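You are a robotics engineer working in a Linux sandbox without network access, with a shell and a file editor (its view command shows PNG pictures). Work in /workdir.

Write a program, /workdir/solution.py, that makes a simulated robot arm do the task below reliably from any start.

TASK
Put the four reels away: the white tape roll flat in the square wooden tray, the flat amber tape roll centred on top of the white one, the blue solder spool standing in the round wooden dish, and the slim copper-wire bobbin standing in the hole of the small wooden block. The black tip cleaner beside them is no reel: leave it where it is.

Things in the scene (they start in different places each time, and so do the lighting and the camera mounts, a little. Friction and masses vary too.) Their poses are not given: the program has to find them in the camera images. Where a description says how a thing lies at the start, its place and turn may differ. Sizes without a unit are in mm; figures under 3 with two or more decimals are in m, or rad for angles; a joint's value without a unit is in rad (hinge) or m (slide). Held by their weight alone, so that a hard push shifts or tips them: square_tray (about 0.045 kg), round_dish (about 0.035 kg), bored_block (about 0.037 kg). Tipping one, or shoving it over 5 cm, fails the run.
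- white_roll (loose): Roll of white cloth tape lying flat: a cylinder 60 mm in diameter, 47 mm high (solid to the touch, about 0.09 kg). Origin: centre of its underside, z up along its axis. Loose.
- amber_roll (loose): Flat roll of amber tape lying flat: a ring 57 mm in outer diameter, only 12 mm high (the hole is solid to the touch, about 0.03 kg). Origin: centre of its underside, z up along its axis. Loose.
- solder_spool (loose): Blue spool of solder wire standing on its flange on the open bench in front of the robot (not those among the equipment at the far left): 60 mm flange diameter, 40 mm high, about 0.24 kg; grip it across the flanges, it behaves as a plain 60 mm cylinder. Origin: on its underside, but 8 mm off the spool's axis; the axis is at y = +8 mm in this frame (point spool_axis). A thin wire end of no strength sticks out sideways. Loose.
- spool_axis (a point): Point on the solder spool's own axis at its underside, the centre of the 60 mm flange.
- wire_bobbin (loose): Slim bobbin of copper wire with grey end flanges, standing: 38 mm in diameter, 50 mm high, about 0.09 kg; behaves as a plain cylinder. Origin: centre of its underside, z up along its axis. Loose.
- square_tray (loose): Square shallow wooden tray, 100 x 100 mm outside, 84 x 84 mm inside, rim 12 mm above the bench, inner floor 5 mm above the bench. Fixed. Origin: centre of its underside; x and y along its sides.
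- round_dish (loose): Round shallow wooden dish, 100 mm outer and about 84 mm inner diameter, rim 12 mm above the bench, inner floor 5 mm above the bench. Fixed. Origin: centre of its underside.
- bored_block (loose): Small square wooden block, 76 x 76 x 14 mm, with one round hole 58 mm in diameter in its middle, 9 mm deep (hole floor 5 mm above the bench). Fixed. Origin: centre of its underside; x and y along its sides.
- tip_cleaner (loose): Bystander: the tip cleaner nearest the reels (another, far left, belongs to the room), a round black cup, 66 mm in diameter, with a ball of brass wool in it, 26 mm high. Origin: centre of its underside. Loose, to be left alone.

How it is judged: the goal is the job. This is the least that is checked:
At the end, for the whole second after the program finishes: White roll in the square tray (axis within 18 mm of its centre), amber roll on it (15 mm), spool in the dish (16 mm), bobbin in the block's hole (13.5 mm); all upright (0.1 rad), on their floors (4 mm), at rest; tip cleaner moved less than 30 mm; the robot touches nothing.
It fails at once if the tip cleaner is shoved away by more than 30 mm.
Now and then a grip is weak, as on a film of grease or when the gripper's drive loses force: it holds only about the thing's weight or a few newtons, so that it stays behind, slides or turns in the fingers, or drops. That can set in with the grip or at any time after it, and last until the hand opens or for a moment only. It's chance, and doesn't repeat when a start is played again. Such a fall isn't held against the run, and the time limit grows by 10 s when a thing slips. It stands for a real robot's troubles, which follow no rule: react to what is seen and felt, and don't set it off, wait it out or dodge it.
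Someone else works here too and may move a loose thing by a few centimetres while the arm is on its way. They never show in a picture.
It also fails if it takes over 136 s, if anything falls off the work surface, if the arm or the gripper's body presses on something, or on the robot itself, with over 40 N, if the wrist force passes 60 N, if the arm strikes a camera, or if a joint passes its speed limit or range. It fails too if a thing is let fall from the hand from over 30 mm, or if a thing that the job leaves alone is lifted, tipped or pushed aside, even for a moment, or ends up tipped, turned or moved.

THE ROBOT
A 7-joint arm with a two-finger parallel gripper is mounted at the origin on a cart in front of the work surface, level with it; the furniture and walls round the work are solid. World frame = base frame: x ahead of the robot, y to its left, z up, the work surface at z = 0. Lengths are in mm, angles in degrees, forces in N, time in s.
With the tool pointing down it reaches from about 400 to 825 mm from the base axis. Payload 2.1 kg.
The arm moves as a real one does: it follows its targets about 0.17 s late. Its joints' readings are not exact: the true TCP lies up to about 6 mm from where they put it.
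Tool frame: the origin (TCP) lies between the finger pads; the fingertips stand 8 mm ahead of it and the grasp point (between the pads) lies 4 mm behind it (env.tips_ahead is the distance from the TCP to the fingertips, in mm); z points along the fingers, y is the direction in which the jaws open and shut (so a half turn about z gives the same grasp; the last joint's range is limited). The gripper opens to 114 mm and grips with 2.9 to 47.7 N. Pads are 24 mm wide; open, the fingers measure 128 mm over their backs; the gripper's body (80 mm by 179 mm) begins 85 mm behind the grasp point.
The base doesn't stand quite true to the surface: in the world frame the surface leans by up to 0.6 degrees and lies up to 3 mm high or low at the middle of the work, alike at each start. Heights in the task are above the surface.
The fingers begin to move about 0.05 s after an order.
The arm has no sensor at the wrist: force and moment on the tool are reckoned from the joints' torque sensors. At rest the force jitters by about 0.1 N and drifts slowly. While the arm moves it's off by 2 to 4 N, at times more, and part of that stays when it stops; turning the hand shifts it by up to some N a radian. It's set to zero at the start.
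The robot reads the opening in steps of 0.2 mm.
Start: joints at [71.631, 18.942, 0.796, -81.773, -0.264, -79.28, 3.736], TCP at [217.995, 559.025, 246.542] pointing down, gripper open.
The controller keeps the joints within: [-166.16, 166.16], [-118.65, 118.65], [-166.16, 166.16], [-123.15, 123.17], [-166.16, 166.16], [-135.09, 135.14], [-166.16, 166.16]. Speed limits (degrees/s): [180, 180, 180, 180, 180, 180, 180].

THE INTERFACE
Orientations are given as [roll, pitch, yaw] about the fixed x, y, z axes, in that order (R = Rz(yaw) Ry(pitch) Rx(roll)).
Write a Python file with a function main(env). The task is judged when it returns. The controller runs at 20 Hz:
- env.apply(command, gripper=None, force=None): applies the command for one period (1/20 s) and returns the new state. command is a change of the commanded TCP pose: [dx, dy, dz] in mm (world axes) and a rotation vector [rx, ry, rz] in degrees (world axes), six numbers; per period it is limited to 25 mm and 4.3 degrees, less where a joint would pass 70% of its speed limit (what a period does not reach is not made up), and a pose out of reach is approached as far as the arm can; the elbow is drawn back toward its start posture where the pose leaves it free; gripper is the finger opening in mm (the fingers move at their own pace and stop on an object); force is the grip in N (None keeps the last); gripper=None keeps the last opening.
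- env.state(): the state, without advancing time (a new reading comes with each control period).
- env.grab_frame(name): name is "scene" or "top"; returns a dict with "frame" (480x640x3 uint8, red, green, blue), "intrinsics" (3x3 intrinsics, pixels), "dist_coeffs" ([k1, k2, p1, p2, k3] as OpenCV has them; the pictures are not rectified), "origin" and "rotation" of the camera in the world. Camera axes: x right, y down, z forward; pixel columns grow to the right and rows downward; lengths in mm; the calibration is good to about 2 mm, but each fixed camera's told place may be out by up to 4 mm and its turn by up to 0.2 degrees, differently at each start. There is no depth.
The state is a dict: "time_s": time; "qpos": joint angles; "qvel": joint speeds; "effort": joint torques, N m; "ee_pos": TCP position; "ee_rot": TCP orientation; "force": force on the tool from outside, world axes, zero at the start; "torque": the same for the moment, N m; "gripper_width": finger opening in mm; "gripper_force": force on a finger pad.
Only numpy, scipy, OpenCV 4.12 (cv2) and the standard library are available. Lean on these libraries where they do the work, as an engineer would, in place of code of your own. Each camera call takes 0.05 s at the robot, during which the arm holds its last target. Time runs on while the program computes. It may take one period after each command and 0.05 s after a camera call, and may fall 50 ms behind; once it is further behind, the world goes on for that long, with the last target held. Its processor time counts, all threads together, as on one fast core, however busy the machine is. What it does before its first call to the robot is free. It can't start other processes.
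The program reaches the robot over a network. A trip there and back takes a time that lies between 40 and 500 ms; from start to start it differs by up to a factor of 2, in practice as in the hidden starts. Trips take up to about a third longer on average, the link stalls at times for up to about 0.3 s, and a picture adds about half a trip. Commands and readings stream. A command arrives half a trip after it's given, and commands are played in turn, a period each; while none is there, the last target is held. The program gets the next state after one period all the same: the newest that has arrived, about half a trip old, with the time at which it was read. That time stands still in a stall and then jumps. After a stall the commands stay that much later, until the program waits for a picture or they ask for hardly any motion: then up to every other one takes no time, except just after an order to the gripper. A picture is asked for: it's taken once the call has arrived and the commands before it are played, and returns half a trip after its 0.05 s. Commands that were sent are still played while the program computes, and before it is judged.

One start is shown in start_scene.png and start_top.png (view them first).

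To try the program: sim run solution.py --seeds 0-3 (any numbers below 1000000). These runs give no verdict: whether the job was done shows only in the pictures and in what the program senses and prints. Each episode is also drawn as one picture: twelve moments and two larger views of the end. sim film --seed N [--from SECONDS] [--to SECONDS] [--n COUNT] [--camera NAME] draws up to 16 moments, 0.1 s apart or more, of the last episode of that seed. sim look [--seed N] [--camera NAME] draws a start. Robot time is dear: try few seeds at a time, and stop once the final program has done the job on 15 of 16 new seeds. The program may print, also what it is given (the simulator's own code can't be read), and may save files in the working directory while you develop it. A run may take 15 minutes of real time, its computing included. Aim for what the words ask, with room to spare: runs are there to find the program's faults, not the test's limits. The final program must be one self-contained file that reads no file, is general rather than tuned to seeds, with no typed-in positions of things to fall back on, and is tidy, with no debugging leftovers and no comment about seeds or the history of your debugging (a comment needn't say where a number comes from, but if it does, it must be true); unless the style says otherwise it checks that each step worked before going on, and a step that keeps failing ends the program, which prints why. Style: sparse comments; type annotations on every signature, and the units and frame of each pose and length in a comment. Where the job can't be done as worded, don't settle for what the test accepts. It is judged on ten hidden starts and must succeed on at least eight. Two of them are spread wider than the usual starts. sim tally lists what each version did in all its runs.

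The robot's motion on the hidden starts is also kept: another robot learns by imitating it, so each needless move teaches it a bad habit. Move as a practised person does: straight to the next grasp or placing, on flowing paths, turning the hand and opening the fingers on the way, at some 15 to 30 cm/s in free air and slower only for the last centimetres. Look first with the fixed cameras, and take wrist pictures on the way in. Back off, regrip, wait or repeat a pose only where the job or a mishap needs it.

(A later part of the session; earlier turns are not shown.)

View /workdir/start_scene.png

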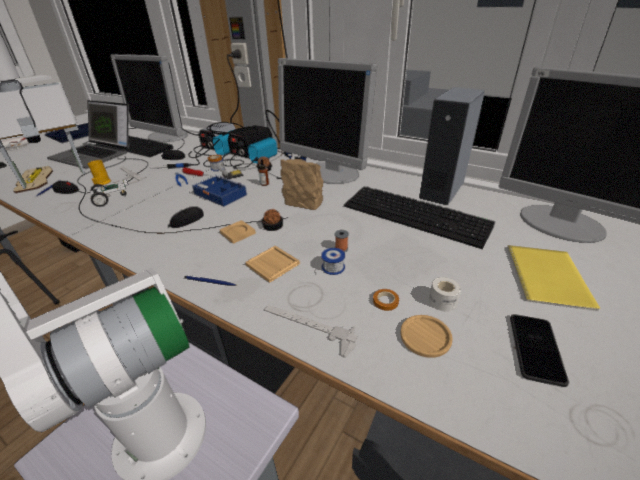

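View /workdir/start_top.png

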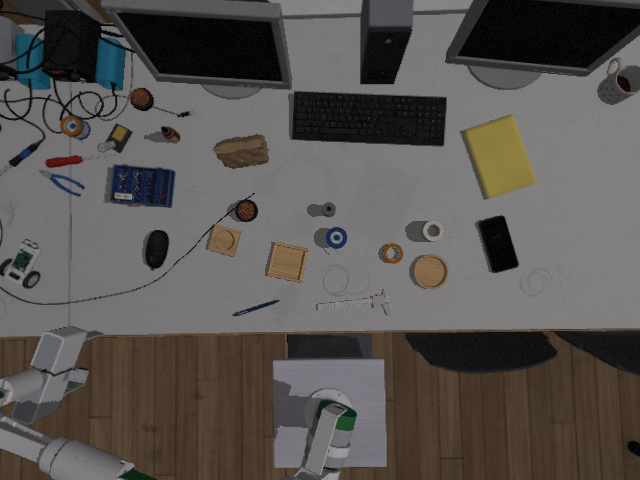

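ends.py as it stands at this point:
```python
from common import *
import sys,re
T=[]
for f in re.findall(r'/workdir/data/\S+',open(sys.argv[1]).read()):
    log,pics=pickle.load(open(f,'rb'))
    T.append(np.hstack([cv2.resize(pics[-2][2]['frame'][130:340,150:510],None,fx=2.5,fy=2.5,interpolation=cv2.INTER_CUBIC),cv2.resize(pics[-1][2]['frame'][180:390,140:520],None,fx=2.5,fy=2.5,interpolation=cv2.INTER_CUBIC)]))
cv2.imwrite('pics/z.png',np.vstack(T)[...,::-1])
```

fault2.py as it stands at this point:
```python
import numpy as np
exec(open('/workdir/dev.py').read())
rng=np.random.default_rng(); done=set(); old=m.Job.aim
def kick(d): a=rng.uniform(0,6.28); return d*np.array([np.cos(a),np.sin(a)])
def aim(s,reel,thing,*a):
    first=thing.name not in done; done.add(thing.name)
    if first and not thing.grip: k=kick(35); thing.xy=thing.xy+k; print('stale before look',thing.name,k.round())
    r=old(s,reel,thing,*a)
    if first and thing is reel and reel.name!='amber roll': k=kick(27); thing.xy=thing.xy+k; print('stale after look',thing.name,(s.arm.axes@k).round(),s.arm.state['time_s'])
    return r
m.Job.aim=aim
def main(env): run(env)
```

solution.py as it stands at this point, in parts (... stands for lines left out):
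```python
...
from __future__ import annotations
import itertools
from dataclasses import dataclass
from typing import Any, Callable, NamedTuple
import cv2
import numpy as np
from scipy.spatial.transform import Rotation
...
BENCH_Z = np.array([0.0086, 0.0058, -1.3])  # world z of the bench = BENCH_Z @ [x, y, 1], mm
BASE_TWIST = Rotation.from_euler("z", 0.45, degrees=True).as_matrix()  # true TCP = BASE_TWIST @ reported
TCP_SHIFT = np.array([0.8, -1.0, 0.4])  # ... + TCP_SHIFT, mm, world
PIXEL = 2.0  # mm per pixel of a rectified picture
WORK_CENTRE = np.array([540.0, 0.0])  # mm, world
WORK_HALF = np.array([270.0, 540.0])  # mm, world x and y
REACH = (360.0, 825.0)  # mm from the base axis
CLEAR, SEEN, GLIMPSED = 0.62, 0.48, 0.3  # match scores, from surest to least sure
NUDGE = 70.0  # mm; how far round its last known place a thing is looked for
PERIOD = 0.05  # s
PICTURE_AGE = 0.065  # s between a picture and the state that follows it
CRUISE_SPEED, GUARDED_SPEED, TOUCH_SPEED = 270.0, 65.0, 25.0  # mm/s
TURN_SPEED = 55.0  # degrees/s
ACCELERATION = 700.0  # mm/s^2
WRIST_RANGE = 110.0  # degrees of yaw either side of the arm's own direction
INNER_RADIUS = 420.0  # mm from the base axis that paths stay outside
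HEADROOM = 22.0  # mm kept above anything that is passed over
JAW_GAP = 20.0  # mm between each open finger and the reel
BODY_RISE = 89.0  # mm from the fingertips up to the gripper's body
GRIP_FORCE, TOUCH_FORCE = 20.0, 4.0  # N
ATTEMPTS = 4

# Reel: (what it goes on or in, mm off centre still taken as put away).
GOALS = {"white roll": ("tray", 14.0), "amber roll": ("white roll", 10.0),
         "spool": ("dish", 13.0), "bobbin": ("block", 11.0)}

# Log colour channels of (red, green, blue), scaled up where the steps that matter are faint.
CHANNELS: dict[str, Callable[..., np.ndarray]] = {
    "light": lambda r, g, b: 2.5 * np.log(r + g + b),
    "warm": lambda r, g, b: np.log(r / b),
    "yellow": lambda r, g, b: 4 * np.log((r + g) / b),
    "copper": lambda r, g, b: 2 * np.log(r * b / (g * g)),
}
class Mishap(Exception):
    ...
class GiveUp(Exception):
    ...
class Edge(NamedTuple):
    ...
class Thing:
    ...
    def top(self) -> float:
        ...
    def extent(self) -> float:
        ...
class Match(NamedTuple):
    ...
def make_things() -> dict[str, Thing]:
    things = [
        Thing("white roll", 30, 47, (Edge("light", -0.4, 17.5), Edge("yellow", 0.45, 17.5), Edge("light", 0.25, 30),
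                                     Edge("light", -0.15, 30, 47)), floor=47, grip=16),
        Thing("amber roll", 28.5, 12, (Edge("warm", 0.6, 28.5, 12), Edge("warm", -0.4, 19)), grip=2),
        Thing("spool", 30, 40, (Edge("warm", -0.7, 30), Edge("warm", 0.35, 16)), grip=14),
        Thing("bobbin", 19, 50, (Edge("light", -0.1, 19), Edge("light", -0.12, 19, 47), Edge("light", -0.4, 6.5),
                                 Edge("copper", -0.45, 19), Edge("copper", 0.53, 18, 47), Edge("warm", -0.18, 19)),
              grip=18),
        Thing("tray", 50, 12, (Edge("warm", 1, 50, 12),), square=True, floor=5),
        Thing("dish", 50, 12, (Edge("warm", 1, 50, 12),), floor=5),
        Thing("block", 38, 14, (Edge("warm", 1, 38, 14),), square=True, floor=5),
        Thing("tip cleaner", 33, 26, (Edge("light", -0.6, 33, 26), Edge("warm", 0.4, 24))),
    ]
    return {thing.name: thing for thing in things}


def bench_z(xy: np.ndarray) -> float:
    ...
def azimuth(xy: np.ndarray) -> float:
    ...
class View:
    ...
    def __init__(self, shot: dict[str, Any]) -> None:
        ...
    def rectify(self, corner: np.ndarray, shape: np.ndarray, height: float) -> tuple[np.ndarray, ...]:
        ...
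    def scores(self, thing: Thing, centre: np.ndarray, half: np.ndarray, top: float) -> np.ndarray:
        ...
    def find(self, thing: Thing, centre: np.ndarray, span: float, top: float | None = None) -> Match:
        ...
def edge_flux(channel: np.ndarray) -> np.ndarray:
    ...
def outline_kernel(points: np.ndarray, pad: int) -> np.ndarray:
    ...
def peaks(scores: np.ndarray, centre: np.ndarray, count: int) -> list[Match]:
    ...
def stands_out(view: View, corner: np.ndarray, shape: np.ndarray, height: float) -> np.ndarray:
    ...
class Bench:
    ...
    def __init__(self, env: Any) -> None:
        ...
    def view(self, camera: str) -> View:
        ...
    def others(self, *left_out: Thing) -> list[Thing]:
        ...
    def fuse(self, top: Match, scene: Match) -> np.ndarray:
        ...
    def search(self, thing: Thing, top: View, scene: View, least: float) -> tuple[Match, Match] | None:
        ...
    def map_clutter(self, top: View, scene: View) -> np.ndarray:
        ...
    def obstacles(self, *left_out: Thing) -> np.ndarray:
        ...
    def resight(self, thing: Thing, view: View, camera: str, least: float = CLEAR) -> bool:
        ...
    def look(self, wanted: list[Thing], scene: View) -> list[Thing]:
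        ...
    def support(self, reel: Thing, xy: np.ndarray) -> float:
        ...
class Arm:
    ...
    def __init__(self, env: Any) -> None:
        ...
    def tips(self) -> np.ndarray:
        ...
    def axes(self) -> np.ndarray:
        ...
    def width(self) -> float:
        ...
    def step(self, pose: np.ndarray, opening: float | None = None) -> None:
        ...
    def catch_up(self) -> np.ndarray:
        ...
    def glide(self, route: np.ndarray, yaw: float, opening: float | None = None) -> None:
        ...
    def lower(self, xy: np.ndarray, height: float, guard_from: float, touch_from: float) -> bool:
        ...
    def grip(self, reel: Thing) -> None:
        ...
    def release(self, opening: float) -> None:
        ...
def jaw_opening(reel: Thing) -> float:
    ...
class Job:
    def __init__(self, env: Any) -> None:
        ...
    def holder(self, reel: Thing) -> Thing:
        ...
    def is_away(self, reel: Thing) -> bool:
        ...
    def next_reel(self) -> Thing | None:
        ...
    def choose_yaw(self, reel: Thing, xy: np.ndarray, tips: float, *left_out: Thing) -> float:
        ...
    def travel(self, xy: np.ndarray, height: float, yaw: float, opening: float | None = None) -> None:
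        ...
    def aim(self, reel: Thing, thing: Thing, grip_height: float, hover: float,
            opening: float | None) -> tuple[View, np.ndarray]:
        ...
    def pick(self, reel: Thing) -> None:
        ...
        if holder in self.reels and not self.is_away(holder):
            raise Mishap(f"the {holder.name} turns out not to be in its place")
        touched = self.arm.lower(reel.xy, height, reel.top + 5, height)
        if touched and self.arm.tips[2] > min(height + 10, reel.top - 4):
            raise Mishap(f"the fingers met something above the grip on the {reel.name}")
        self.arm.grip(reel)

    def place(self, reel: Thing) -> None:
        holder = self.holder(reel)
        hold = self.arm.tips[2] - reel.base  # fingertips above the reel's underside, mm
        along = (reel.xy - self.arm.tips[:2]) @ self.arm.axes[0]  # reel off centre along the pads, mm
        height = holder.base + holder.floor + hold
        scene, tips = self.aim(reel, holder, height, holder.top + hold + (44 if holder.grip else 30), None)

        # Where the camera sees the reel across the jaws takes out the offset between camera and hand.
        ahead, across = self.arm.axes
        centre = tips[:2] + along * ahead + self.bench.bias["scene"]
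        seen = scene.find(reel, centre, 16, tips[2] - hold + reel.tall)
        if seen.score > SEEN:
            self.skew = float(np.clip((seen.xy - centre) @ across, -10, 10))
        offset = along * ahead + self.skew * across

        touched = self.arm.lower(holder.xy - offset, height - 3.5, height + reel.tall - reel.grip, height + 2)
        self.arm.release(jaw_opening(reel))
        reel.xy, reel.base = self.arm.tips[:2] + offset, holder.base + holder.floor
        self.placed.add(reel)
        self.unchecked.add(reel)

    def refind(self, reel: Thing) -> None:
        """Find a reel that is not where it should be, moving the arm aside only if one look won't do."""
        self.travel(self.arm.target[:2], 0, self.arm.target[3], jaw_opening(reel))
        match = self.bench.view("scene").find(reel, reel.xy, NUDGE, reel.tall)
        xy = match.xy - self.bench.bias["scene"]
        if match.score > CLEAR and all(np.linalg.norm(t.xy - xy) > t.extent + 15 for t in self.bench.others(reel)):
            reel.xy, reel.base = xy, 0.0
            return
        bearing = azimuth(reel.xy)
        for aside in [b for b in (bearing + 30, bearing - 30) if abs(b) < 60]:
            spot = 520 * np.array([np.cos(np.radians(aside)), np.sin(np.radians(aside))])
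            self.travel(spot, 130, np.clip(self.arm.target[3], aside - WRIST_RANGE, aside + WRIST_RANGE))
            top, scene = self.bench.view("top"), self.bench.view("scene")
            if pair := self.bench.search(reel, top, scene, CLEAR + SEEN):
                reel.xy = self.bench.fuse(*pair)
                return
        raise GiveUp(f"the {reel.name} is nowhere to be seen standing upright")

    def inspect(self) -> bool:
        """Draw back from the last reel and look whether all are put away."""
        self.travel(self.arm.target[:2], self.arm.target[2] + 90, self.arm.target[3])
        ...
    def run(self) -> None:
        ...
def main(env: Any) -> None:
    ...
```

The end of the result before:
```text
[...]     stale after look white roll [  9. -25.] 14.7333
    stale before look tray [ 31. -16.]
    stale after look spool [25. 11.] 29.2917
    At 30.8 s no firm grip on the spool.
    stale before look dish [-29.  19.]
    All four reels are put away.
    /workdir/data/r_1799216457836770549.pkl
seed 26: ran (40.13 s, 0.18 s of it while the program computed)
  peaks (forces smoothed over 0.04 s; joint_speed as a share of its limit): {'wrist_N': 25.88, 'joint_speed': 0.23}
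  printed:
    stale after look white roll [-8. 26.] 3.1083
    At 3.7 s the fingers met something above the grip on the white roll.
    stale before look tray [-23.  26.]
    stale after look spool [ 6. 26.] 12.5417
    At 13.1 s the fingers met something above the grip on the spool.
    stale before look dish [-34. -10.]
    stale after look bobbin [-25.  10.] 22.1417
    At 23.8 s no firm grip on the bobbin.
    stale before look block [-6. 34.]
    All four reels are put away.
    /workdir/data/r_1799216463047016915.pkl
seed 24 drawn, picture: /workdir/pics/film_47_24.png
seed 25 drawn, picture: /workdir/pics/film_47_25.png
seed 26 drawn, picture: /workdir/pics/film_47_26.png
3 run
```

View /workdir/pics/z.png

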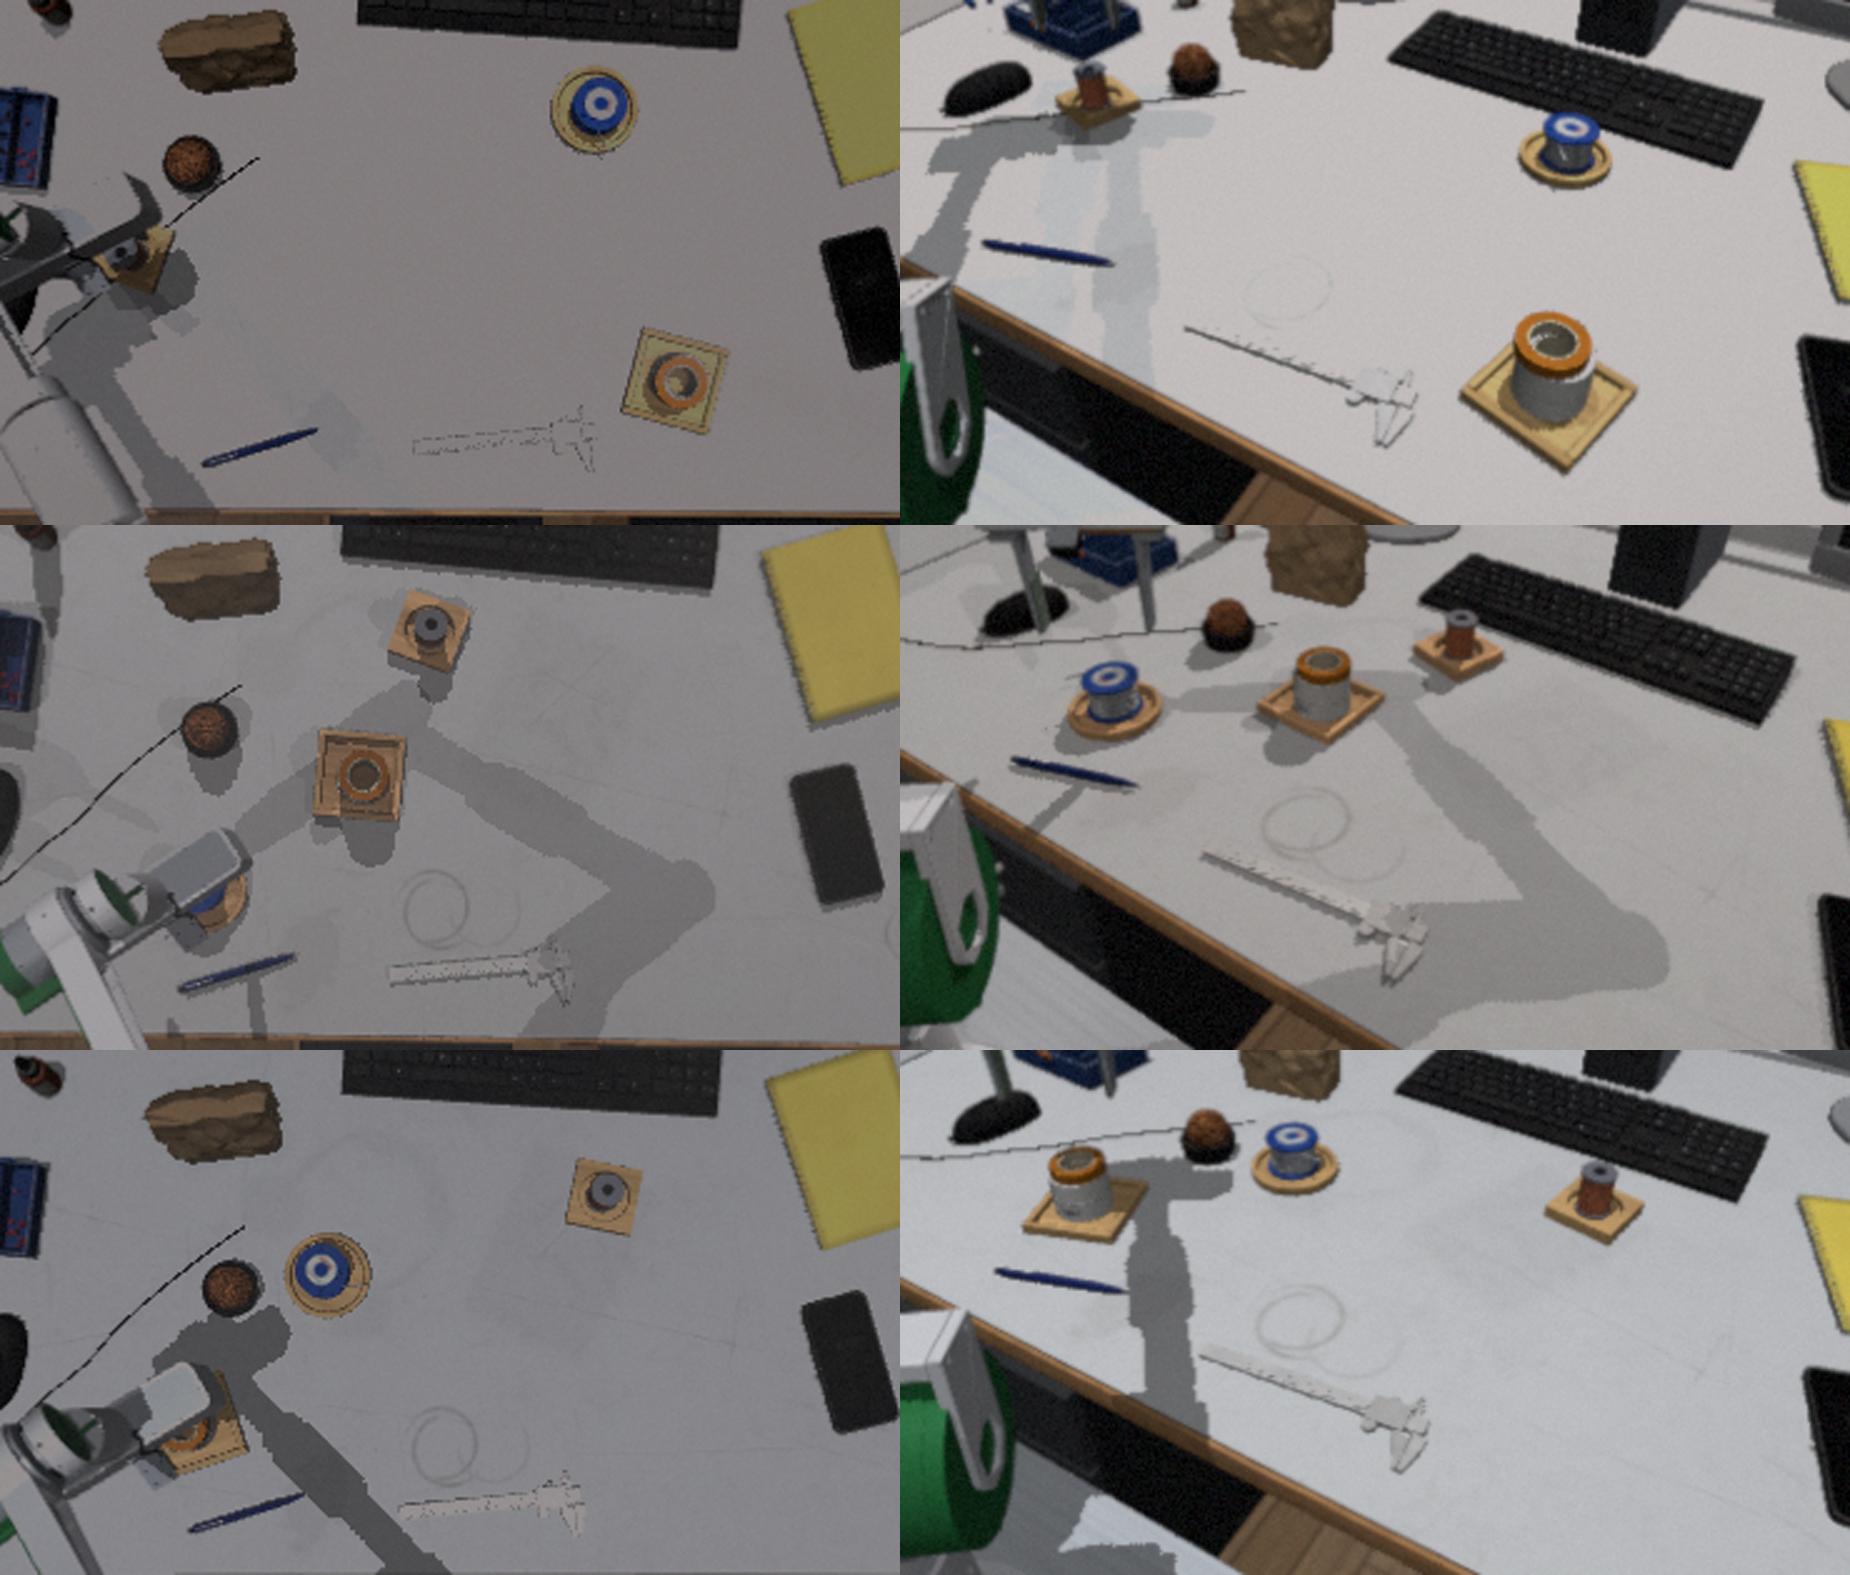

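```bash
cd /workdir; python3 - <<'E'
s=open('solution.py').read()
i=s.index('    def place(');j=s.index('    def refind(')
s=s[:i]+'''    def place(self, reel: Thing) -> None:
        holder = self.holder(reel)
        hold = self.arm.tips[2] - reel.base  # fingertips above the reel's underside, mm
        along = (reel.xy - self.arm.tips[:2]) @ self.arm.axes[0]  # reel off centre along the pads, mm
        height = holder.base + holder.floor + hold  # of the fingertips once the reel is seated, mm
        hover = holder.top + hold + (44 if holder in self.reels else 30)  # leaves the holder in view, mm
        for _ in range(ATTEMPTS):
            scene, tips = self.aim(reel, holder, height, hover, None)
            # The jaws centre the reel, so where it is seen across them gives the camera-to-hand offset.
            ahead, across = self.arm.axes
            centre = tips[:2] + along * ahead + self.bench.bias["scene"]
            seen = scene.find(reel, centre, 16, tips[2] - hold + reel.tall)
            if seen.score > SEEN:
                self.skew = float(np.clip((seen.xy - centre) @ across, -10, 10))
            offset = along * ahead + self.skew * across  # reel's axis from the fingertips, mm, world
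            if self.seat(holder, offset, height):
                break
        else:
            raise GiveUp(f"the {reel.name} does not go into the {holder.name}")
        self.arm.release(jaw_opening(reel))
        reel.xy, reel.base = self.arm.tips[:2] + offset, holder.base + holder.floor
        self.placed.add(reel)
        self.unchecked.add(reel)

    def seat(self, holder: Thing, offset: np.ndarray, height: float) -> bool:
        """Set down a reel held at `offset` (mm, world) with the fingertips at `height` (mm); False if it missed."""
        xy = holder.xy
        self.arm.lower(xy - offset, height - 3.5, self.arm.target[2], height + 2)
        if self.arm.tips[2] < height + 4:
            return True
        # An early touch is a false alarm, a reel that has slid down in the fingers, or a rim.
        self.arm.lower(xy - offset, height - 3.5, self.arm.target[2], self.arm.target[2])
        if holder not in self.reels:
            self.bench.resight(holder, self.bench.view("scene"), "scene", SEEN)
        return bool(np.linalg.norm(holder.xy - xy) < 7)

'''+s[j:]
open('solution.py','w').write(s)
E
cat solution.py; awk 'length>120' solution.py
cat > fault3.py <<'E'
import numpy as np
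exec(open('/workdir/dev.py').read())
rng=np.random.default_rng(); done=set(); old=m.Job.aim
def aim(s,reel,thing,*a):
    r=old(s,reel,thing,*a)
    if thing is not reel and reel.name not in done:
        done.add(reel.name)
        if reel.name in('bobbin','white roll'):
            a=rng.uniform(0,6.28); thing.xy=thing.xy+22*np.array([np.cos(a),np.sin(a)]); print('holder stale',thing.name,s.arm.state['time_s'])
        else:
            print('drop over holder',reel.name,s.arm.state['time_s'])
            s.arm.lower(thing.xy,s.arm.target[2]-14,200,0); w=s.arm.width
            for i in range(8): s.arm.step(s.arm.target,w+2)
            for i in range(20): s.arm.step(s.arm.target,0)
    return r
m.Job.aim=aim
def main(env): run(env)
E
sim run fault3.py --seeds 27-28 > f4.log; cat f4.log; python3 ends.py f4.log
```

View /workdir/pics/z.png

```text
"""Put four reels away in their wooden holders.

Lengths are in mm, angles in degrees and forces in N. Positions are in the world (base) frame;
a "height" is measured from the bench surface and a "yaw" turns about the world z axis.
"""
from __future__ import annotations

import itertools
from dataclasses import dataclass
from typing import Any, Callable, NamedTuple

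import cv2
import numpy as np
from scipy.spatial.transform import Rotation

cv2.setNumThreads(1)

# Cell calibration.
BENCH_Z = np.array([0.0086, 0.0058, -1.3])  # world z of the bench = BENCH_Z @ [x, y, 1], mm
BASE_TWIST = Rotation.from_euler("z", 0.45, degrees=True).as_matrix()  # true TCP = BASE_TWIST @ reported
TCP_SHIFT = np.array([0.8, -1.0, 0.4])  # ... + TCP_SHIFT, mm, world

PIXEL = 2.0  # mm per pixel of a rectified picture
WORK_CENTRE = np.array([540.0, 0.0])  # mm, world
WORK_HALF = np.array([270.0, 540.0])  # mm, world x and y
REACH = (360.0, 825.0)  # mm from the base axis
CLEAR, SEEN, GLIMPSED = 0.62, 0.48, 0.3  # match scores, from surest to least sure
NUDGE = 70.0  # mm; how far round its last known place a thing is looked for

PERIOD = 0.05  # s
PICTURE_AGE = 0.065  # s between a picture and the state that follows it
CRUISE_SPEED, GUARDED_SPEED, TOUCH_SPEED = 270.0, 65.0, 25.0  # mm/s
TURN_SPEED = 55.0  # degrees/s
ACCELERATION = 700.0  # mm/s^2
WRIST_RANGE = 110.0  # degrees of yaw either side of the arm's own direction
INNER_RADIUS = 420.0  # mm from the base axis that paths stay outside
HEADROOM = 22.0  # mm kept above anything that is passed over
JAW_GAP = 20.0  # mm between each open finger and the reel
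BODY_RISE = 89.0  # mm from the fingertips up to the gripper's body
GRIP_FORCE, TOUCH_FORCE = 20.0, 4.0  # N
ATTEMPTS = 4

# Reel: (what it goes on or in, mm off centre still taken as put away).
GOALS = {"white roll": ("tray", 14.0), "amber roll": ("white roll", 10.0),
         "spool": ("dish", 13.0), "bobbin": ("block", 11.0)}

# Log colour channels of (red, green, blue), scaled up where the steps that matter are faint.
CHANNELS: dict[str, Callable[..., np.ndarray]] = {
    "light": lambda r, g, b: 2.5 * np.log(r + g + b),
    "warm": lambda r, g, b: np.log(r / b),
    "yellow": lambda r, g, b: 4 * np.log((r + g) / b),
    "copper": lambda r, g, b: 2 * np.log(r * b / (g * g)),
}


class Mishap(Exception):
    """A step went wrong and may be tried again."""


class GiveUp(Exception):
    """The job cannot be finished."""


class Edge(NamedTuple):
    """A closed outline across which a colour channel steps."""

    channel: str  # a key of CHANNELS
    weight: float  # positive where the inside is higher
    radius: float  # mm; half the side for a square
    depth: float = 0.0  # mm that the outlined solid extends below the thing's top


@dataclass(eq=False)
class Thing:
    name: str
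    radius: float  # mm; half the side for a square
    tall: float  # mm
    edges: tuple[Edge, ...]
    square: bool = False
    floor: float = 0.0  # mm above its underside at which it bears a reel
    grip: float = 0.0  # mm above its underside for the fingertips
    xy: np.ndarray | None = None  # its axis, mm, world
    base: float = 0.0  # height of its underside, mm

    @property
    def top(self) -> float:
        """Height of the top face, mm."""
        return self.base + self.tall

    @property
    def extent(self) -> float:
        """Radius of the circle round its footprint, mm."""
        return self.radius * (2**0.5 if self.square else 1.0)


class Match(NamedTuple):
    score: float  # 1 for a full, sharp outline
    xy: np.ndarray  # mm, world


def make_things() -> dict[str, Thing]:
    things = [
        Thing("white roll", 30, 47, (Edge("light", -0.4, 17.5), Edge("yellow", 0.45, 17.5), Edge("light", 0.25, 30),
                                     Edge("light", -0.15, 30, 47)), floor=47, grip=16),
        Thing("amber roll", 28.5, 12, (Edge("warm", 0.6, 28.5, 12), Edge("warm", -0.4, 19)), grip=2),
        Thing("spool", 30, 40, (Edge("warm", -0.7, 30), Edge("warm", 0.35, 16)), grip=14),
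        Thing("bobbin", 19, 50, (Edge("light", -0.1, 19), Edge("light", -0.12, 19, 47), Edge("light", -0.4, 6.5),
                                 Edge("copper", -0.45, 19), Edge("copper", 0.53, 18, 47), Edge("warm", -0.18, 19)),
              grip=18),
        Thing("tray", 50, 12, (Edge("warm", 1, 50, 12),), square=True, floor=5),
        Thing("dish", 50, 12, (Edge("warm", 1, 50, 12),), floor=5),
        Thing("block", 38, 14, (Edge("warm", 1, 38, 14),), square=True, floor=5),
        Thing("tip cleaner", 33, 26, (Edge("light", -0.6, 33, 26), Edge("warm", 0.4, 24))),
    ]
    return {thing.name: thing for thing in things}


def bench_z(xy: np.ndarray) -> float:
    """World z (mm) of the bench at xy (mm, world)."""
    return float(BENCH_Z[:2] @ xy + BENCH_Z[2])


def azimuth(xy: np.ndarray) -> float:
    """Direction (degrees) of a level vector (mm, world)."""
    return float(np.degrees(np.arctan2(xy[1], xy[0])))


class View:
    """One picture from a fixed camera, searched in planes parallel to the bench."""

    def __init__(self, shot: dict[str, Any]) -> None:
        self.shot = shot
        self.origin = np.asarray(shot["origin"], float)  # mm, world
        self.axes = Rotation.from_euler("xyz", shot["rotation"], degrees=True).as_matrix()

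    def rectify(self, corner: np.ndarray, shape: np.ndarray, height: float) -> tuple[np.ndarray, ...]:
        """Red, green and blue on a grid at `height` (mm); rows run along x from `corner` (mm, world)."""
        grid = np.column_stack([[0, PIXEL, PIXEL * BENCH_Z[1]], [PIXEL, 0, PIXEL * BENCH_Z[0]],
                                np.r_[corner, bench_z(corner) + height] - self.origin])
        maps = cv2.initUndistortRectifyMap(
            np.asarray(self.shot["intrinsics"], float), np.asarray(self.shot["dist_coeffs"], float),
            np.linalg.inv(self.axes.T @ grid), np.eye(3), (int(shape[1]), int(shape[0])), cv2.CV_32FC1)
        rgb = cv2.remap(self.shot["frame"], *maps, cv2.INTER_LINEAR, borderMode=cv2.BORDER_REPLICATE)
        return cv2.split(cv2.GaussianBlur(rgb.astype(np.float32), (0, 0), 0.7) + 15)

    def scores(self, thing: Thing, centre: np.ndarray, half: np.ndarray, top: float) -> np.ndarray:
        """Match score for each axis position within `half` of `centre` (mm, world), top at height `top`.

        The score is the flux of the normalised image gradient through the thing's outlines,
        which shadows and partial occlusion lower but hardly shift.
        """
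        eye = self.origin[2] - bench_z(centre) - top
        slant = (self.origin[:2] - centre) / eye
        depth = max(edge.depth for edge in thing.edges)
        pad = int((thing.extent + depth * np.abs(slant).max()) / PIXEL) + 3
        cells = np.round(half / PIXEL).astype(int) + pad
        colours = self.rectify(centre - cells * PIXEL, 2 * cells + 1, top)
        flux = {name: edge_flux(CHANNELS[name](*colours)) for name in {edge.channel for edge in thing.edges}}
        best = None
        for turn in np.arange(0, 90, 5) if thing.square else [0]:
            kernels = dict.fromkeys(flux, 0.0)
            for edge in thing.edges:
                if thing.square:
                    angles, radius = np.radians(turn + np.arange(45, 360, 90)), edge.radius * 2**0.5
                else:
                    angles, radius = np.radians(np.arange(0, 360, 10)), edge.radius
                rim = radius * np.column_stack([np.cos(angles), np.sin(angles)])
                foot = (rim + slant * edge.depth) * eye / (eye + edge.depth)
                kernels[edge.channel] += edge.weight * outline_kernel(np.vstack([rim, foot]), pad)
            score = sum(cv2.matchTemplate(flux[name], kernels[name], cv2.TM_CCORR) for name in flux)
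            best = score if best is None else np.maximum(best, score)
        return best

    def find(self, thing: Thing, centre: np.ndarray, span: float, top: float | None = None) -> Match:
        """Best match within `span` (mm) of `centre` (mm, world); `top` (mm) overrides the top's height."""
        scores = self.scores(thing, centre, np.full(2, span), thing.top if top is None else top)
        return peaks(scores, centre, 1)[0]


def edge_flux(channel: np.ndarray) -> np.ndarray:
    """Convergence of the channel's gradient, softly normalised to unit length."""
    gx, gy = (cv2.Sobel(channel, cv2.CV_32F, d, 1 - d, scale=1 / 8) for d in (1, 0))
    size = cv2.magnitude(gx, gy)
    size = np.sqrt(size * size + 0.04**2)
    return -(cv2.Sobel(gx / size, cv2.CV_32F, 1, 0, ksize=1, scale=0.5)
             + cv2.Sobel(gy / size, cv2.CV_32F, 0, 1, ksize=1, scale=0.5))


def outline_kernel(points: np.ndarray, pad: int) -> np.ndarray:
    """Filled hull of `points` (mm, world axes, about the kernel's centre) over its perimeter in pixels."""
    fine, side = 4, 2 * pad + 1
    hull = cv2.convexHull((points[:, ::-1] / PIXEL + pad).astype(np.float32))
    mask = np.zeros((side * fine, side * fine), np.uint8)
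    cv2.fillConvexPoly(mask, np.round(((hull + 0.5) * fine - 0.5) * 16).astype(np.int32), 255, shift=4)
    filled = cv2.resize(mask, (side, side), interpolation=cv2.INTER_AREA).astype(np.float32)
    return filled / (255 * cv2.arcLength(hull, True))


def peaks(scores: np.ndarray, centre: np.ndarray, count: int) -> list[Match]:
    """The highest separate peaks of a score grid centred on `centre` (mm, world)."""
    scores, found = np.pad(scores, 1, mode="edge"), []
    for _ in range(count):
        row, col = np.add(np.unravel_index(scores[1:-1, 1:-1].argmax(), np.subtract(scores.shape, 2)), 1)
        cell = np.array([row, col], float)
        for axis, (a, b, c) in enumerate((scores[row - 1:row + 2, col], scores[row, col - 1:col + 2])):
            cell[axis] += 0.5 * (c - a) / max(2 * b - a - c, 1e-6)
        found.append(Match(float(scores[row, col]), centre + PIXEL * (cell - np.subtract(scores.shape, 1) / 2)))
        cv2.circle(scores, (int(col), int(row)), 12, -1.0, -1)
    return found


def stands_out(view: View, corner: np.ndarray, shape: np.ndarray, height: float) -> np.ndarray:
    """Mask of grid cells at `height` (mm) from `corner` (mm, world) that are unlike the bare bench."""
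    colours = view.rectify(corner, shape, height)
    light, warm = CHANNELS["light"](*colours), CHANNELS["warm"](*colours)
    return (light < np.median(light[::4, ::4]) - 1.9) | (np.abs(warm - np.median(warm[::4, ::4])) > 0.2)


class Bench:
    """What the fixed cameras know about the things on the bench."""

    def __init__(self, env: Any) -> None:
        self.env = env
        self.things = make_things()
        self.bias = {"top": np.zeros(2), "scene": np.zeros(2)}  # seen minus true position, mm, world
        top, scene = self.view("top"), self.view("scene")
        self.eye = scene.origin[:2]  # scene camera, mm, world
        pairs = []
        for thing in sorted(self.things.values(), key=lambda t: t.name in ("white roll", "bobbin")):
            if pair := self.search(thing, top, scene, 2 * SEEN):
                thing.xy = pair[0].xy
                pairs.append((thing, *pair))
            elif thing.grip or thing.floor:  # a bystander that is not recognised is mapped as clutter
                raise GiveUp(f"cannot find the {thing.name}")
        # The cameras are off independently, so the truth is taken to lie between them.
        gap = np.median([b.xy - a.xy for _, a, b in pairs], axis=0)
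        self.bias = {"top": -0.45 * gap, "scene": 0.55 * gap}
        for thing, a, b in pairs:
            thing.xy = self.fuse(a, b)
        self.clutter = self.map_clutter(top, scene)

    def view(self, camera: str) -> View:
        return View(self.env.grab_frame(camera))

    def others(self, *left_out: Thing) -> list[Thing]:
        return [t for t in self.things.values() if t not in left_out and t.xy is not None]

    def fuse(self, top: Match, scene: Match) -> np.ndarray:
        """Position (mm, world) from both cameras' matches."""
        a, b = top.xy - self.bias["top"], scene.xy - self.bias["scene"]
        if np.linalg.norm(a - b) < 5:
            return (a + b) / 2
        return a if top.score > GLIMPSED else b

    def search(self, thing: Thing, top: View, scene: View, least: float) -> tuple[Match, Match] | None:
        """Search the whole work area from above and let the scene camera pick among the candidates."""
        best, best_score = None, least
        for rough in peaks(top.scores(thing, WORK_CENTRE, WORK_HALF, thing.tall), WORK_CENTRE, 6):
            taken = any(np.linalg.norm(t.xy - rough.xy) < t.radius for t in self.others(thing) if not t.floor)
            if taken or not REACH[0] < np.linalg.norm(rough.xy) < REACH[1]:
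                continue
            base = self.support(thing, rough.xy - self.bias["top"]) if thing.grip else 0.0
            above = top.find(thing, rough.xy, 24, base + thing.tall)
            aslant = scene.find(thing, above.xy, 14, base + thing.tall)
            if above.score + aslant.score > best_score:
                best, best_score, thing.base = (above, aslant), above.score + aslant.score, base
            if best_score > 1.5:
                break
        return best

    def map_clutter(self, top: View, scene: View) -> np.ndarray:
        """Rows of [x, y (mm, world), radius, height (mm)] that cover whatever else lies on the bench."""
        corner, shape = WORK_CENTRE - WORK_HALF - 40, (2 * (WORK_HALF + 40) / PIXEL).astype(int)
        mask = stands_out(top, corner, shape, 0).astype(np.uint8)
        for thing in self.others():
            row, col = ((thing.xy - corner) / PIXEL).astype(int)
            cv2.circle(mask, (int(col), int(row)), int((thing.extent + 14) / PIXEL), 0, -1)
        _, labels = cv2.connectedComponents(cv2.morphologyEx(mask, cv2.MORPH_OPEN, np.ones((7, 7), np.uint8)))
        # A blob is tall if the scene camera also sees something 90 mm above most of it.
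        raised = np.bincount(labels.ravel(), stands_out(scene, corner, shape, 90).ravel())
        heights = np.where(raised > 0.65 * np.bincount(labels.ravel()), 140.0, 25.0)
        cells = 4 * np.argwhere(labels[::4, ::4])
        return np.column_stack([corner + PIXEL * cells, np.full(len(cells), 5.0), heights[labels[tuple(cells.T)]]])

    def obstacles(self, *left_out: Thing) -> np.ndarray:
        """Rows of [x, y (mm, world), radius, height (mm)] for everything but `left_out`."""
        return np.vstack([self.clutter, [[*t.xy, t.extent, t.top] for t in self.others(*left_out)]])

    def resight(self, thing: Thing, view: View, camera: str, least: float = CLEAR) -> bool:
        """Look for `thing` round its last known place and follow it on a score of at least `least`."""
        centre = thing.xy + self.bias[camera]
        scores = view.scores(thing, centre, np.full(2, NUDGE / 3 if thing.base else NUDGE), thing.top)
        best = peaks(scores, centre, 1)[0]
        middle = len(scores) // 2
        here = peaks(scores[middle - 5:middle + 6, middle - 5:middle + 6], centre, 1)[0]
< truncated lines 296-371 >
        path = np.column_stack([np.convolve(np.interp(ticks, times, column), window / window.sum(), "valid")
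                                for column in (*points.T, yaws)])
        for tick, pose in enumerate(path):
            self.step(pose, opening if tick * PERIOD > clear + 0.3 or tick == len(path) - 1 else None)

    def lower(self, xy: np.ndarray, height: float, guard_from: float, touch_from: float) -> bool:
        """Go down over xy (mm, world) to `height`, slower below the other two heights (mm); True on contact."""
        speed, late = TOUCH_SPEED, 0
        forces = [self.state["force"][2]]
        while late < 12 and (self.tips[2] > height + 1.5 or self.target[2] > height):
            now = self.target[2]
            speed = min(speed + ACCELERATION * PERIOD, 0.6 * CRUISE_SPEED, *(
                np.sqrt(limit**2 + ACCELERATION * max(now - level, 0))
                for limit, level in ((GUARDED_SPEED, guard_from), (TOUCH_SPEED, touch_from))))
            aside = 0.3 * (xy - self.target[:2])
            late += now <= height
            self.step(np.r_[self.target[:2] + aside, max(now - speed * PERIOD, height), self.target[3]])
            if self.state["force"][2] > np.median(forces) + TOUCH_FORCE and self.tips[2] < guard_from + 25:
                self.step(np.r_[self.target[:2], min(self.tips[2], self.target[2] + 24), self.target[3]])
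                return True
            forces.append(self.state["force"][2])
        if late < 12:  # with no sideways motion left, the reading shows where the controller's target really is
            self.target[:2] = self.tips[:2]
        return False

    def grip(self, reel: Thing) -> None:
        """Close on `reel` and check the opening and the force."""
        for _ in range(40):
            before = self.state
            self.step(self.target, 0.0)
            still = self.state["time_s"] > before["time_s"] + PERIOD / 2 and before["gripper_width"] - self.width < 0.5
            if (still and self.state["gripper_force"] > 1) or self.width < 2 * reel.radius - 8:
                break
        if abs(self.width - 2 * reel.radius) > 4 or self.state["gripper_force"] < 0.5 * GRIP_FORCE:
            raise Mishap(f"no firm grip on the {reel.name}")
        self.held = reel

    def release(self, opening: float) -> None:
        """Open to `opening` (mm), waiting only until the fingers are well clear."""
        self.held = None
        for _ in range(30):
            self.step(self.target, opening)
            if self.width > opening - 1.6 * JAW_GAP:
                return
        raise GiveUp("the fingers do not open")


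def jaw_opening(reel: Thing) -> float:
    """Opening (mm) with which the fingers pass down beside `reel`."""
    return 2 * (reel.radius + JAW_GAP)


class Job:
    def __init__(self, env: Any) -> None:
        self.bench = Bench(env)
        self.arm = Arm(env)
        self.reels = [self.bench.things[name] for name in GOALS]
        self.placed: set[Thing] = set()
        self.unchecked: set[Thing] = set()
        self.skew = 0.0  # mm across the jaws by which the cameras see the hand off its reported place

    def holder(self, reel: Thing) -> Thing:
        return self.bench.things[GOALS[reel.name][0]]

    def is_away(self, reel: Thing) -> bool:
        holder = self.holder(reel)
        return (reel in self.placed and np.linalg.norm(reel.xy - holder.xy) < GOALS[reel.name][1]
                and abs(reel.base - holder.base - holder.floor) < 1)

    def next_reel(self) -> Thing | None:
        """First reel of the shortest tour that deals with a holder before what goes on it."""
        todo = [reel for reel in self.reels if not self.is_away(reel)]
        best, shortest = None, np.inf
        for order in itertools.permutations(todo) if todo else ():
            if any(self.holder(reel) in order[i:] for i, reel in enumerate(order)):
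                continue
            stops = [self.arm.target[:2]]
            for reel in order:
                holder = self.holder(reel)
                stops += [reel.xy, self.holder(holder).xy if holder in order else holder.xy]
            length = np.linalg.norm(np.diff(stops, axis=0), axis=1).sum()
            if length < shortest:
                best, shortest = order[0], length
        return best

    def choose_yaw(self, reel: Thing, xy: np.ndarray, tips: float, *left_out: Thing) -> float:
        """Yaw (degrees) near the present one that keeps the hand clear at xy (mm, world), height `tips` (mm)."""
        yaws = azimuth(xy) + np.arange(-WRIST_RANGE, WRIST_RANGE, 3.0)
        yaws = np.r_[yaws, np.clip(self.arm.target[3], yaws[0], yaws[-1])]
        near = self.bench.obstacles(reel, *left_out)
        near = near[np.linalg.norm(near[:, :2] - xy, axis=1) < 160 + near[:, 2]]
        local = ((near[:, :2] - xy) @ [1, 1j]) * np.exp(-1j * np.radians(yaws))[:, None]
        cost = 0.02 * (yaws - self.arm.target[3]) ** 2
        # Boxes in the tool frame as x limits, half length in y and rise over the tips (mm): fingers, body, bracket.
        for back, front, half, rise in ((-12, 12, jaw_opening(reel) / 2 + 10, 0), (-40, 40, 90, BODY_RISE),
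                                        (-85, 0, 20, BODY_RISE - 15)):
            gap = np.hypot(local.real - np.clip(local.real, back, front),
                           np.maximum(np.abs(local.imag) - half, 0)) - near[:, 2]
            gap = gap[:, near[:, 3] > tips + rise - 5].min(axis=1, initial=np.inf)
            cost += 3 * np.maximum(24 - gap, 0) ** 2
        # The scene camera should see the reel between the fingers, not behind one.
        sight = azimuth(xy - self.bench.eye)
        cost += 0.15 * np.maximum(np.abs((yaws - sight + 90) % 180 - 90) - 25, 0) ** 2
        return float(yaws[cost.argmin()])

    def travel(self, xy: np.ndarray, height: float, yaw: float, opening: float | None = None) -> None:
        """Rise, then arc over all that is in the way to xy (mm, world), arriving no lower than `height` (mm)."""
        start, reel = self.arm.target, self.arm.held
        dip = min(15.0, np.linalg.norm(xy - start[:2]) / 5)  # mm by which the path curves down at its end
        line = np.linspace(start[:2], xy, 25)
        radii = np.linalg.norm(line, axis=1)
        line *= np.maximum(min(INNER_RADIUS, radii[0], radii[-1]) / radii, 1)[:, None]
        things = self.bench.obstacles(*([reel] if reel else []))
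        gap = np.linalg.norm(line[:, None] - things[:, :2], axis=2) - things[:, 2]
        room = max(reel.grip + HEADROOM, reel.tall + 4) if reel else HEADROOM  # even if the reel slides down
        tall = things[:, 3] > BODY_RISE
        over = np.where(gap < np.where(tall, 45, 85), things[:, 3] + room, 0)
        under_body = np.where(gap < 120, things[:, 3] - BODY_RISE + HEADROOM, 0)
        need = np.maximum(over, under_body).max(axis=1, initial=room + (20 if reel else 50))
        arrival = max(need[-1] - dip, height)
        need[0], need[-1] = max(need[0], start[2]), arrival + dip
        hull = cv2.convexHull(np.float32([*enumerate(need), (0, -1), (len(need) - 1, -1)]))[:, 0]
        hull = hull[hull[:, 1] > 0]
        hull = hull[hull[:, 0].argsort()]
        arc = np.column_stack([line, np.interp(np.arange(len(need)), *hull.T)])
        self.arm.glide(np.vstack([arc, [*xy, arrival]]), yaw, opening)

    def aim(self, reel: Thing, thing: Thing, grip_height: float, hover: float,
            opening: float | None) -> tuple[View, np.ndarray]:
        """Come to height `hover` (mm) over `thing`, following it if it has moved.

        Returns the last picture and the fingertips' [x, y (mm, world), height (mm)] in it.
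        """
        for _ in range(ATTEMPTS):
            xy = thing.xy
            self.travel(xy, hover, self.choose_yaw(reel, xy, grip_height, thing), opening)
            scene = self.bench.view("scene")
            tips = self.arm.catch_up()
            for other in self.bench.others(reel, thing):
                near = other.top > grip_height and np.linalg.norm(other.xy - xy) < other.extent + 100
                covered = any(self.holder(r) is other and self.is_away(r) for r in self.reels)
                if (near or other in self.unchecked) and not covered:
                    if self.bench.resight(other, scene, "scene"):
                        self.unchecked.discard(other)
            self.bench.look([thing], scene)  # if it is hidden, its last known place and the touch guard must do
            turn = self.choose_yaw(reel, thing.xy, grip_height, thing) - self.arm.target[3]
            if np.linalg.norm(thing.xy - xy) < 10 and abs(turn) < 20:
                return scene, tips
        raise Mishap(f"the {thing.name} keeps moving")

    def pick(self, reel: Thing) -> None:
        height = reel.base + reel.grip
        self.aim(reel, reel, height, reel.top + HEADROOM, jaw_opening(reel))
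        holder = self.holder(reel)
        if holder in self.reels and not self.is_away(holder):
            raise Mishap(f"the {holder.name} turns out not to be in its place")
        touched = self.arm.lower(reel.xy, height, reel.top + 5, height)
        if touched and self.arm.tips[2] > min(height + 10, reel.top - 4):
            raise Mishap(f"the fingers met something above the grip on the {reel.name}")
        self.arm.grip(reel)

    def place(self, reel: Thing) -> None:
        holder = self.holder(reel)
        hold = self.arm.tips[2] - reel.base  # fingertips above the reel's underside, mm
        along = (reel.xy - self.arm.tips[:2]) @ self.arm.axes[0]  # reel off centre along the pads, mm
        height = holder.base + holder.floor + hold  # of the fingertips once the reel is seated, mm
        hover = holder.top + hold + (44 if holder in self.reels else 30)  # leaves the holder in view, mm
        for _ in range(ATTEMPTS):
            scene, tips = self.aim(reel, holder, height, hover, None)
            # The jaws centre the reel, so where it is seen across them gives the camera-to-hand offset.
            ahead, across = self.arm.axes
            centre = tips[:2] + along * ahead + self.bench.bias["scene"]
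            seen = scene.find(reel, centre, 16, tips[2] - hold + reel.tall)
            if seen.score > SEEN:
                self.skew = float(np.clip((seen.xy - centre) @ across, -10, 10))
            offset = along * ahead + self.skew * across  # reel's axis from the fingertips, mm, world
            if self.seat(holder, offset, height):
                break
        else:
            raise GiveUp(f"the {reel.name} does not go into the {holder.name}")
        self.arm.release(jaw_opening(reel))
        reel.xy, reel.base = self.arm.tips[:2] + offset, holder.base + holder.floor
        self.placed.add(reel)
        self.unchecked.add(reel)

    def seat(self, holder: Thing, offset: np.ndarray, height: float) -> bool:
        """Set down a reel held at `offset` (mm, world) with the fingertips at `height` (mm); False if it missed."""
        xy = holder.xy
        self.arm.lower(xy - offset, height - 3.5, self.arm.target[2], height + 2)
        if self.arm.tips[2] < height + 4:
            return True
        # An early touch is a false alarm, a reel that has slid down in the fingers, or a rim.
        self.arm.lower(xy - offset, height - 3.5, self.arm.target[2], self.arm.target[2])
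        if holder not in self.reels:
            self.bench.resight(holder, self.bench.view("scene"), "scene", SEEN)
        return bool(np.linalg.norm(holder.xy - xy) < 7)

    def refind(self, reel: Thing) -> None:
        """Find a reel that is not where it should be, moving the arm aside only if one look won't do."""
        self.travel(self.arm.target[:2], 0, self.arm.target[3], jaw_opening(reel))
        match = self.bench.view("scene").find(reel, reel.xy, NUDGE, reel.tall)
        xy = match.xy - self.bench.bias["scene"]
        if match.score > CLEAR and all(np.linalg.norm(t.xy - xy) > t.extent + 15 for t in self.bench.others(reel)):
            reel.xy, reel.base = xy, 0.0
            return
        bearing = azimuth(reel.xy)
        for aside in [b for b in (bearing + 30, bearing - 30) if abs(b) < 60]:
            spot = 520 * np.array([np.cos(np.radians(aside)), np.sin(np.radians(aside))])
            self.travel(spot, 130, np.clip(self.arm.target[3], aside - WRIST_RANGE, aside + WRIST_RANGE))
            top, scene = self.bench.view("top"), self.bench.view("scene")
            if pair := self.bench.search(reel, top, scene, CLEAR + SEEN):
                reel.xy = self.bench.fuse(*pair)
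                return
        raise GiveUp(f"the {reel.name} is nowhere to be seen standing upright")

    def inspect(self) -> bool:
        """Draw back from the last reel and look whether all are put away."""
        self.travel(self.arm.target[:2], self.arm.target[2] + 90, self.arm.target[3])
        uncovered = [reel for reel in self.reels if reel not in map(self.holder, self.reels)]
        for reel in self.bench.look(uncovered, self.bench.view("scene")):
            self.refind(reel)
        return all(map(self.is_away, self.reels))

    def run(self) -> None:
        tries = dict.fromkeys(self.reels, 0)
        while (reel := self.next_reel()) or not self.inspect():
            if reel is None:
                continue
            if tries[reel] == ATTEMPTS:
                raise GiveUp(f"the {reel.name} is still not put away after {ATTEMPTS} tries")
            tries[reel] += 1
            self.placed.discard(reel)
            try:
                self.pick(reel)
                self.place(reel)
            except Mishap as mishap:
                print(f"At {self.arm.state['time_s']:.1f} s {mishap}.")
                self.arm.release(jaw_opening(reel))
                self.refind(reel)
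        print("All four reels are put away.")


def main(env: Any) -> None:
    try:
        Job(env).run()
    except GiveUp as reason:
        print(f"Stopped: {reason}.")
seed 27: ran (44.17 s, 0.16 s of it while the program computed)
  peaks (forces smoothed over 0.04 s; joint_speed as a share of its limit): {'wrist_N': 32.64, 'joint_speed': 0.21}; upsets: ['white_roll was moved 32 mm at 5.3 s']
  printed:
    drop over holder spool 6.975
    holder stale tray 16.0167
    holder stale block 24.1667
    drop over holder amber roll 32.9
    At 34.0 s the amber roll slipped from the fingers.
    All four reels are put away.
    /workdir/data/r_1799216557675300528.pkl
seed 28: ran (41.58 s, 0.28 s of it while the program computed)
  peaks (forces smoothed over 0.04 s; joint_speed as a share of its limit): {'wrist_N': 26.91, 'joint_speed': 0.22}
  printed:
    holder stale tray 6.4333
    holder stale block 14.8
    drop over holder amber roll 22.575
    At 23.8 s the amber roll slipped from the fingers.
    drop over holder spool 35.9833
    All four reels are put away.
    /workdir/data/r_1799216588033168812.pkl
seed 27 drawn, picture: /workdir/pics/film_49_27.png
seed 28 drawn, picture: /workdir/pics/film_49_28.png
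2 run
```

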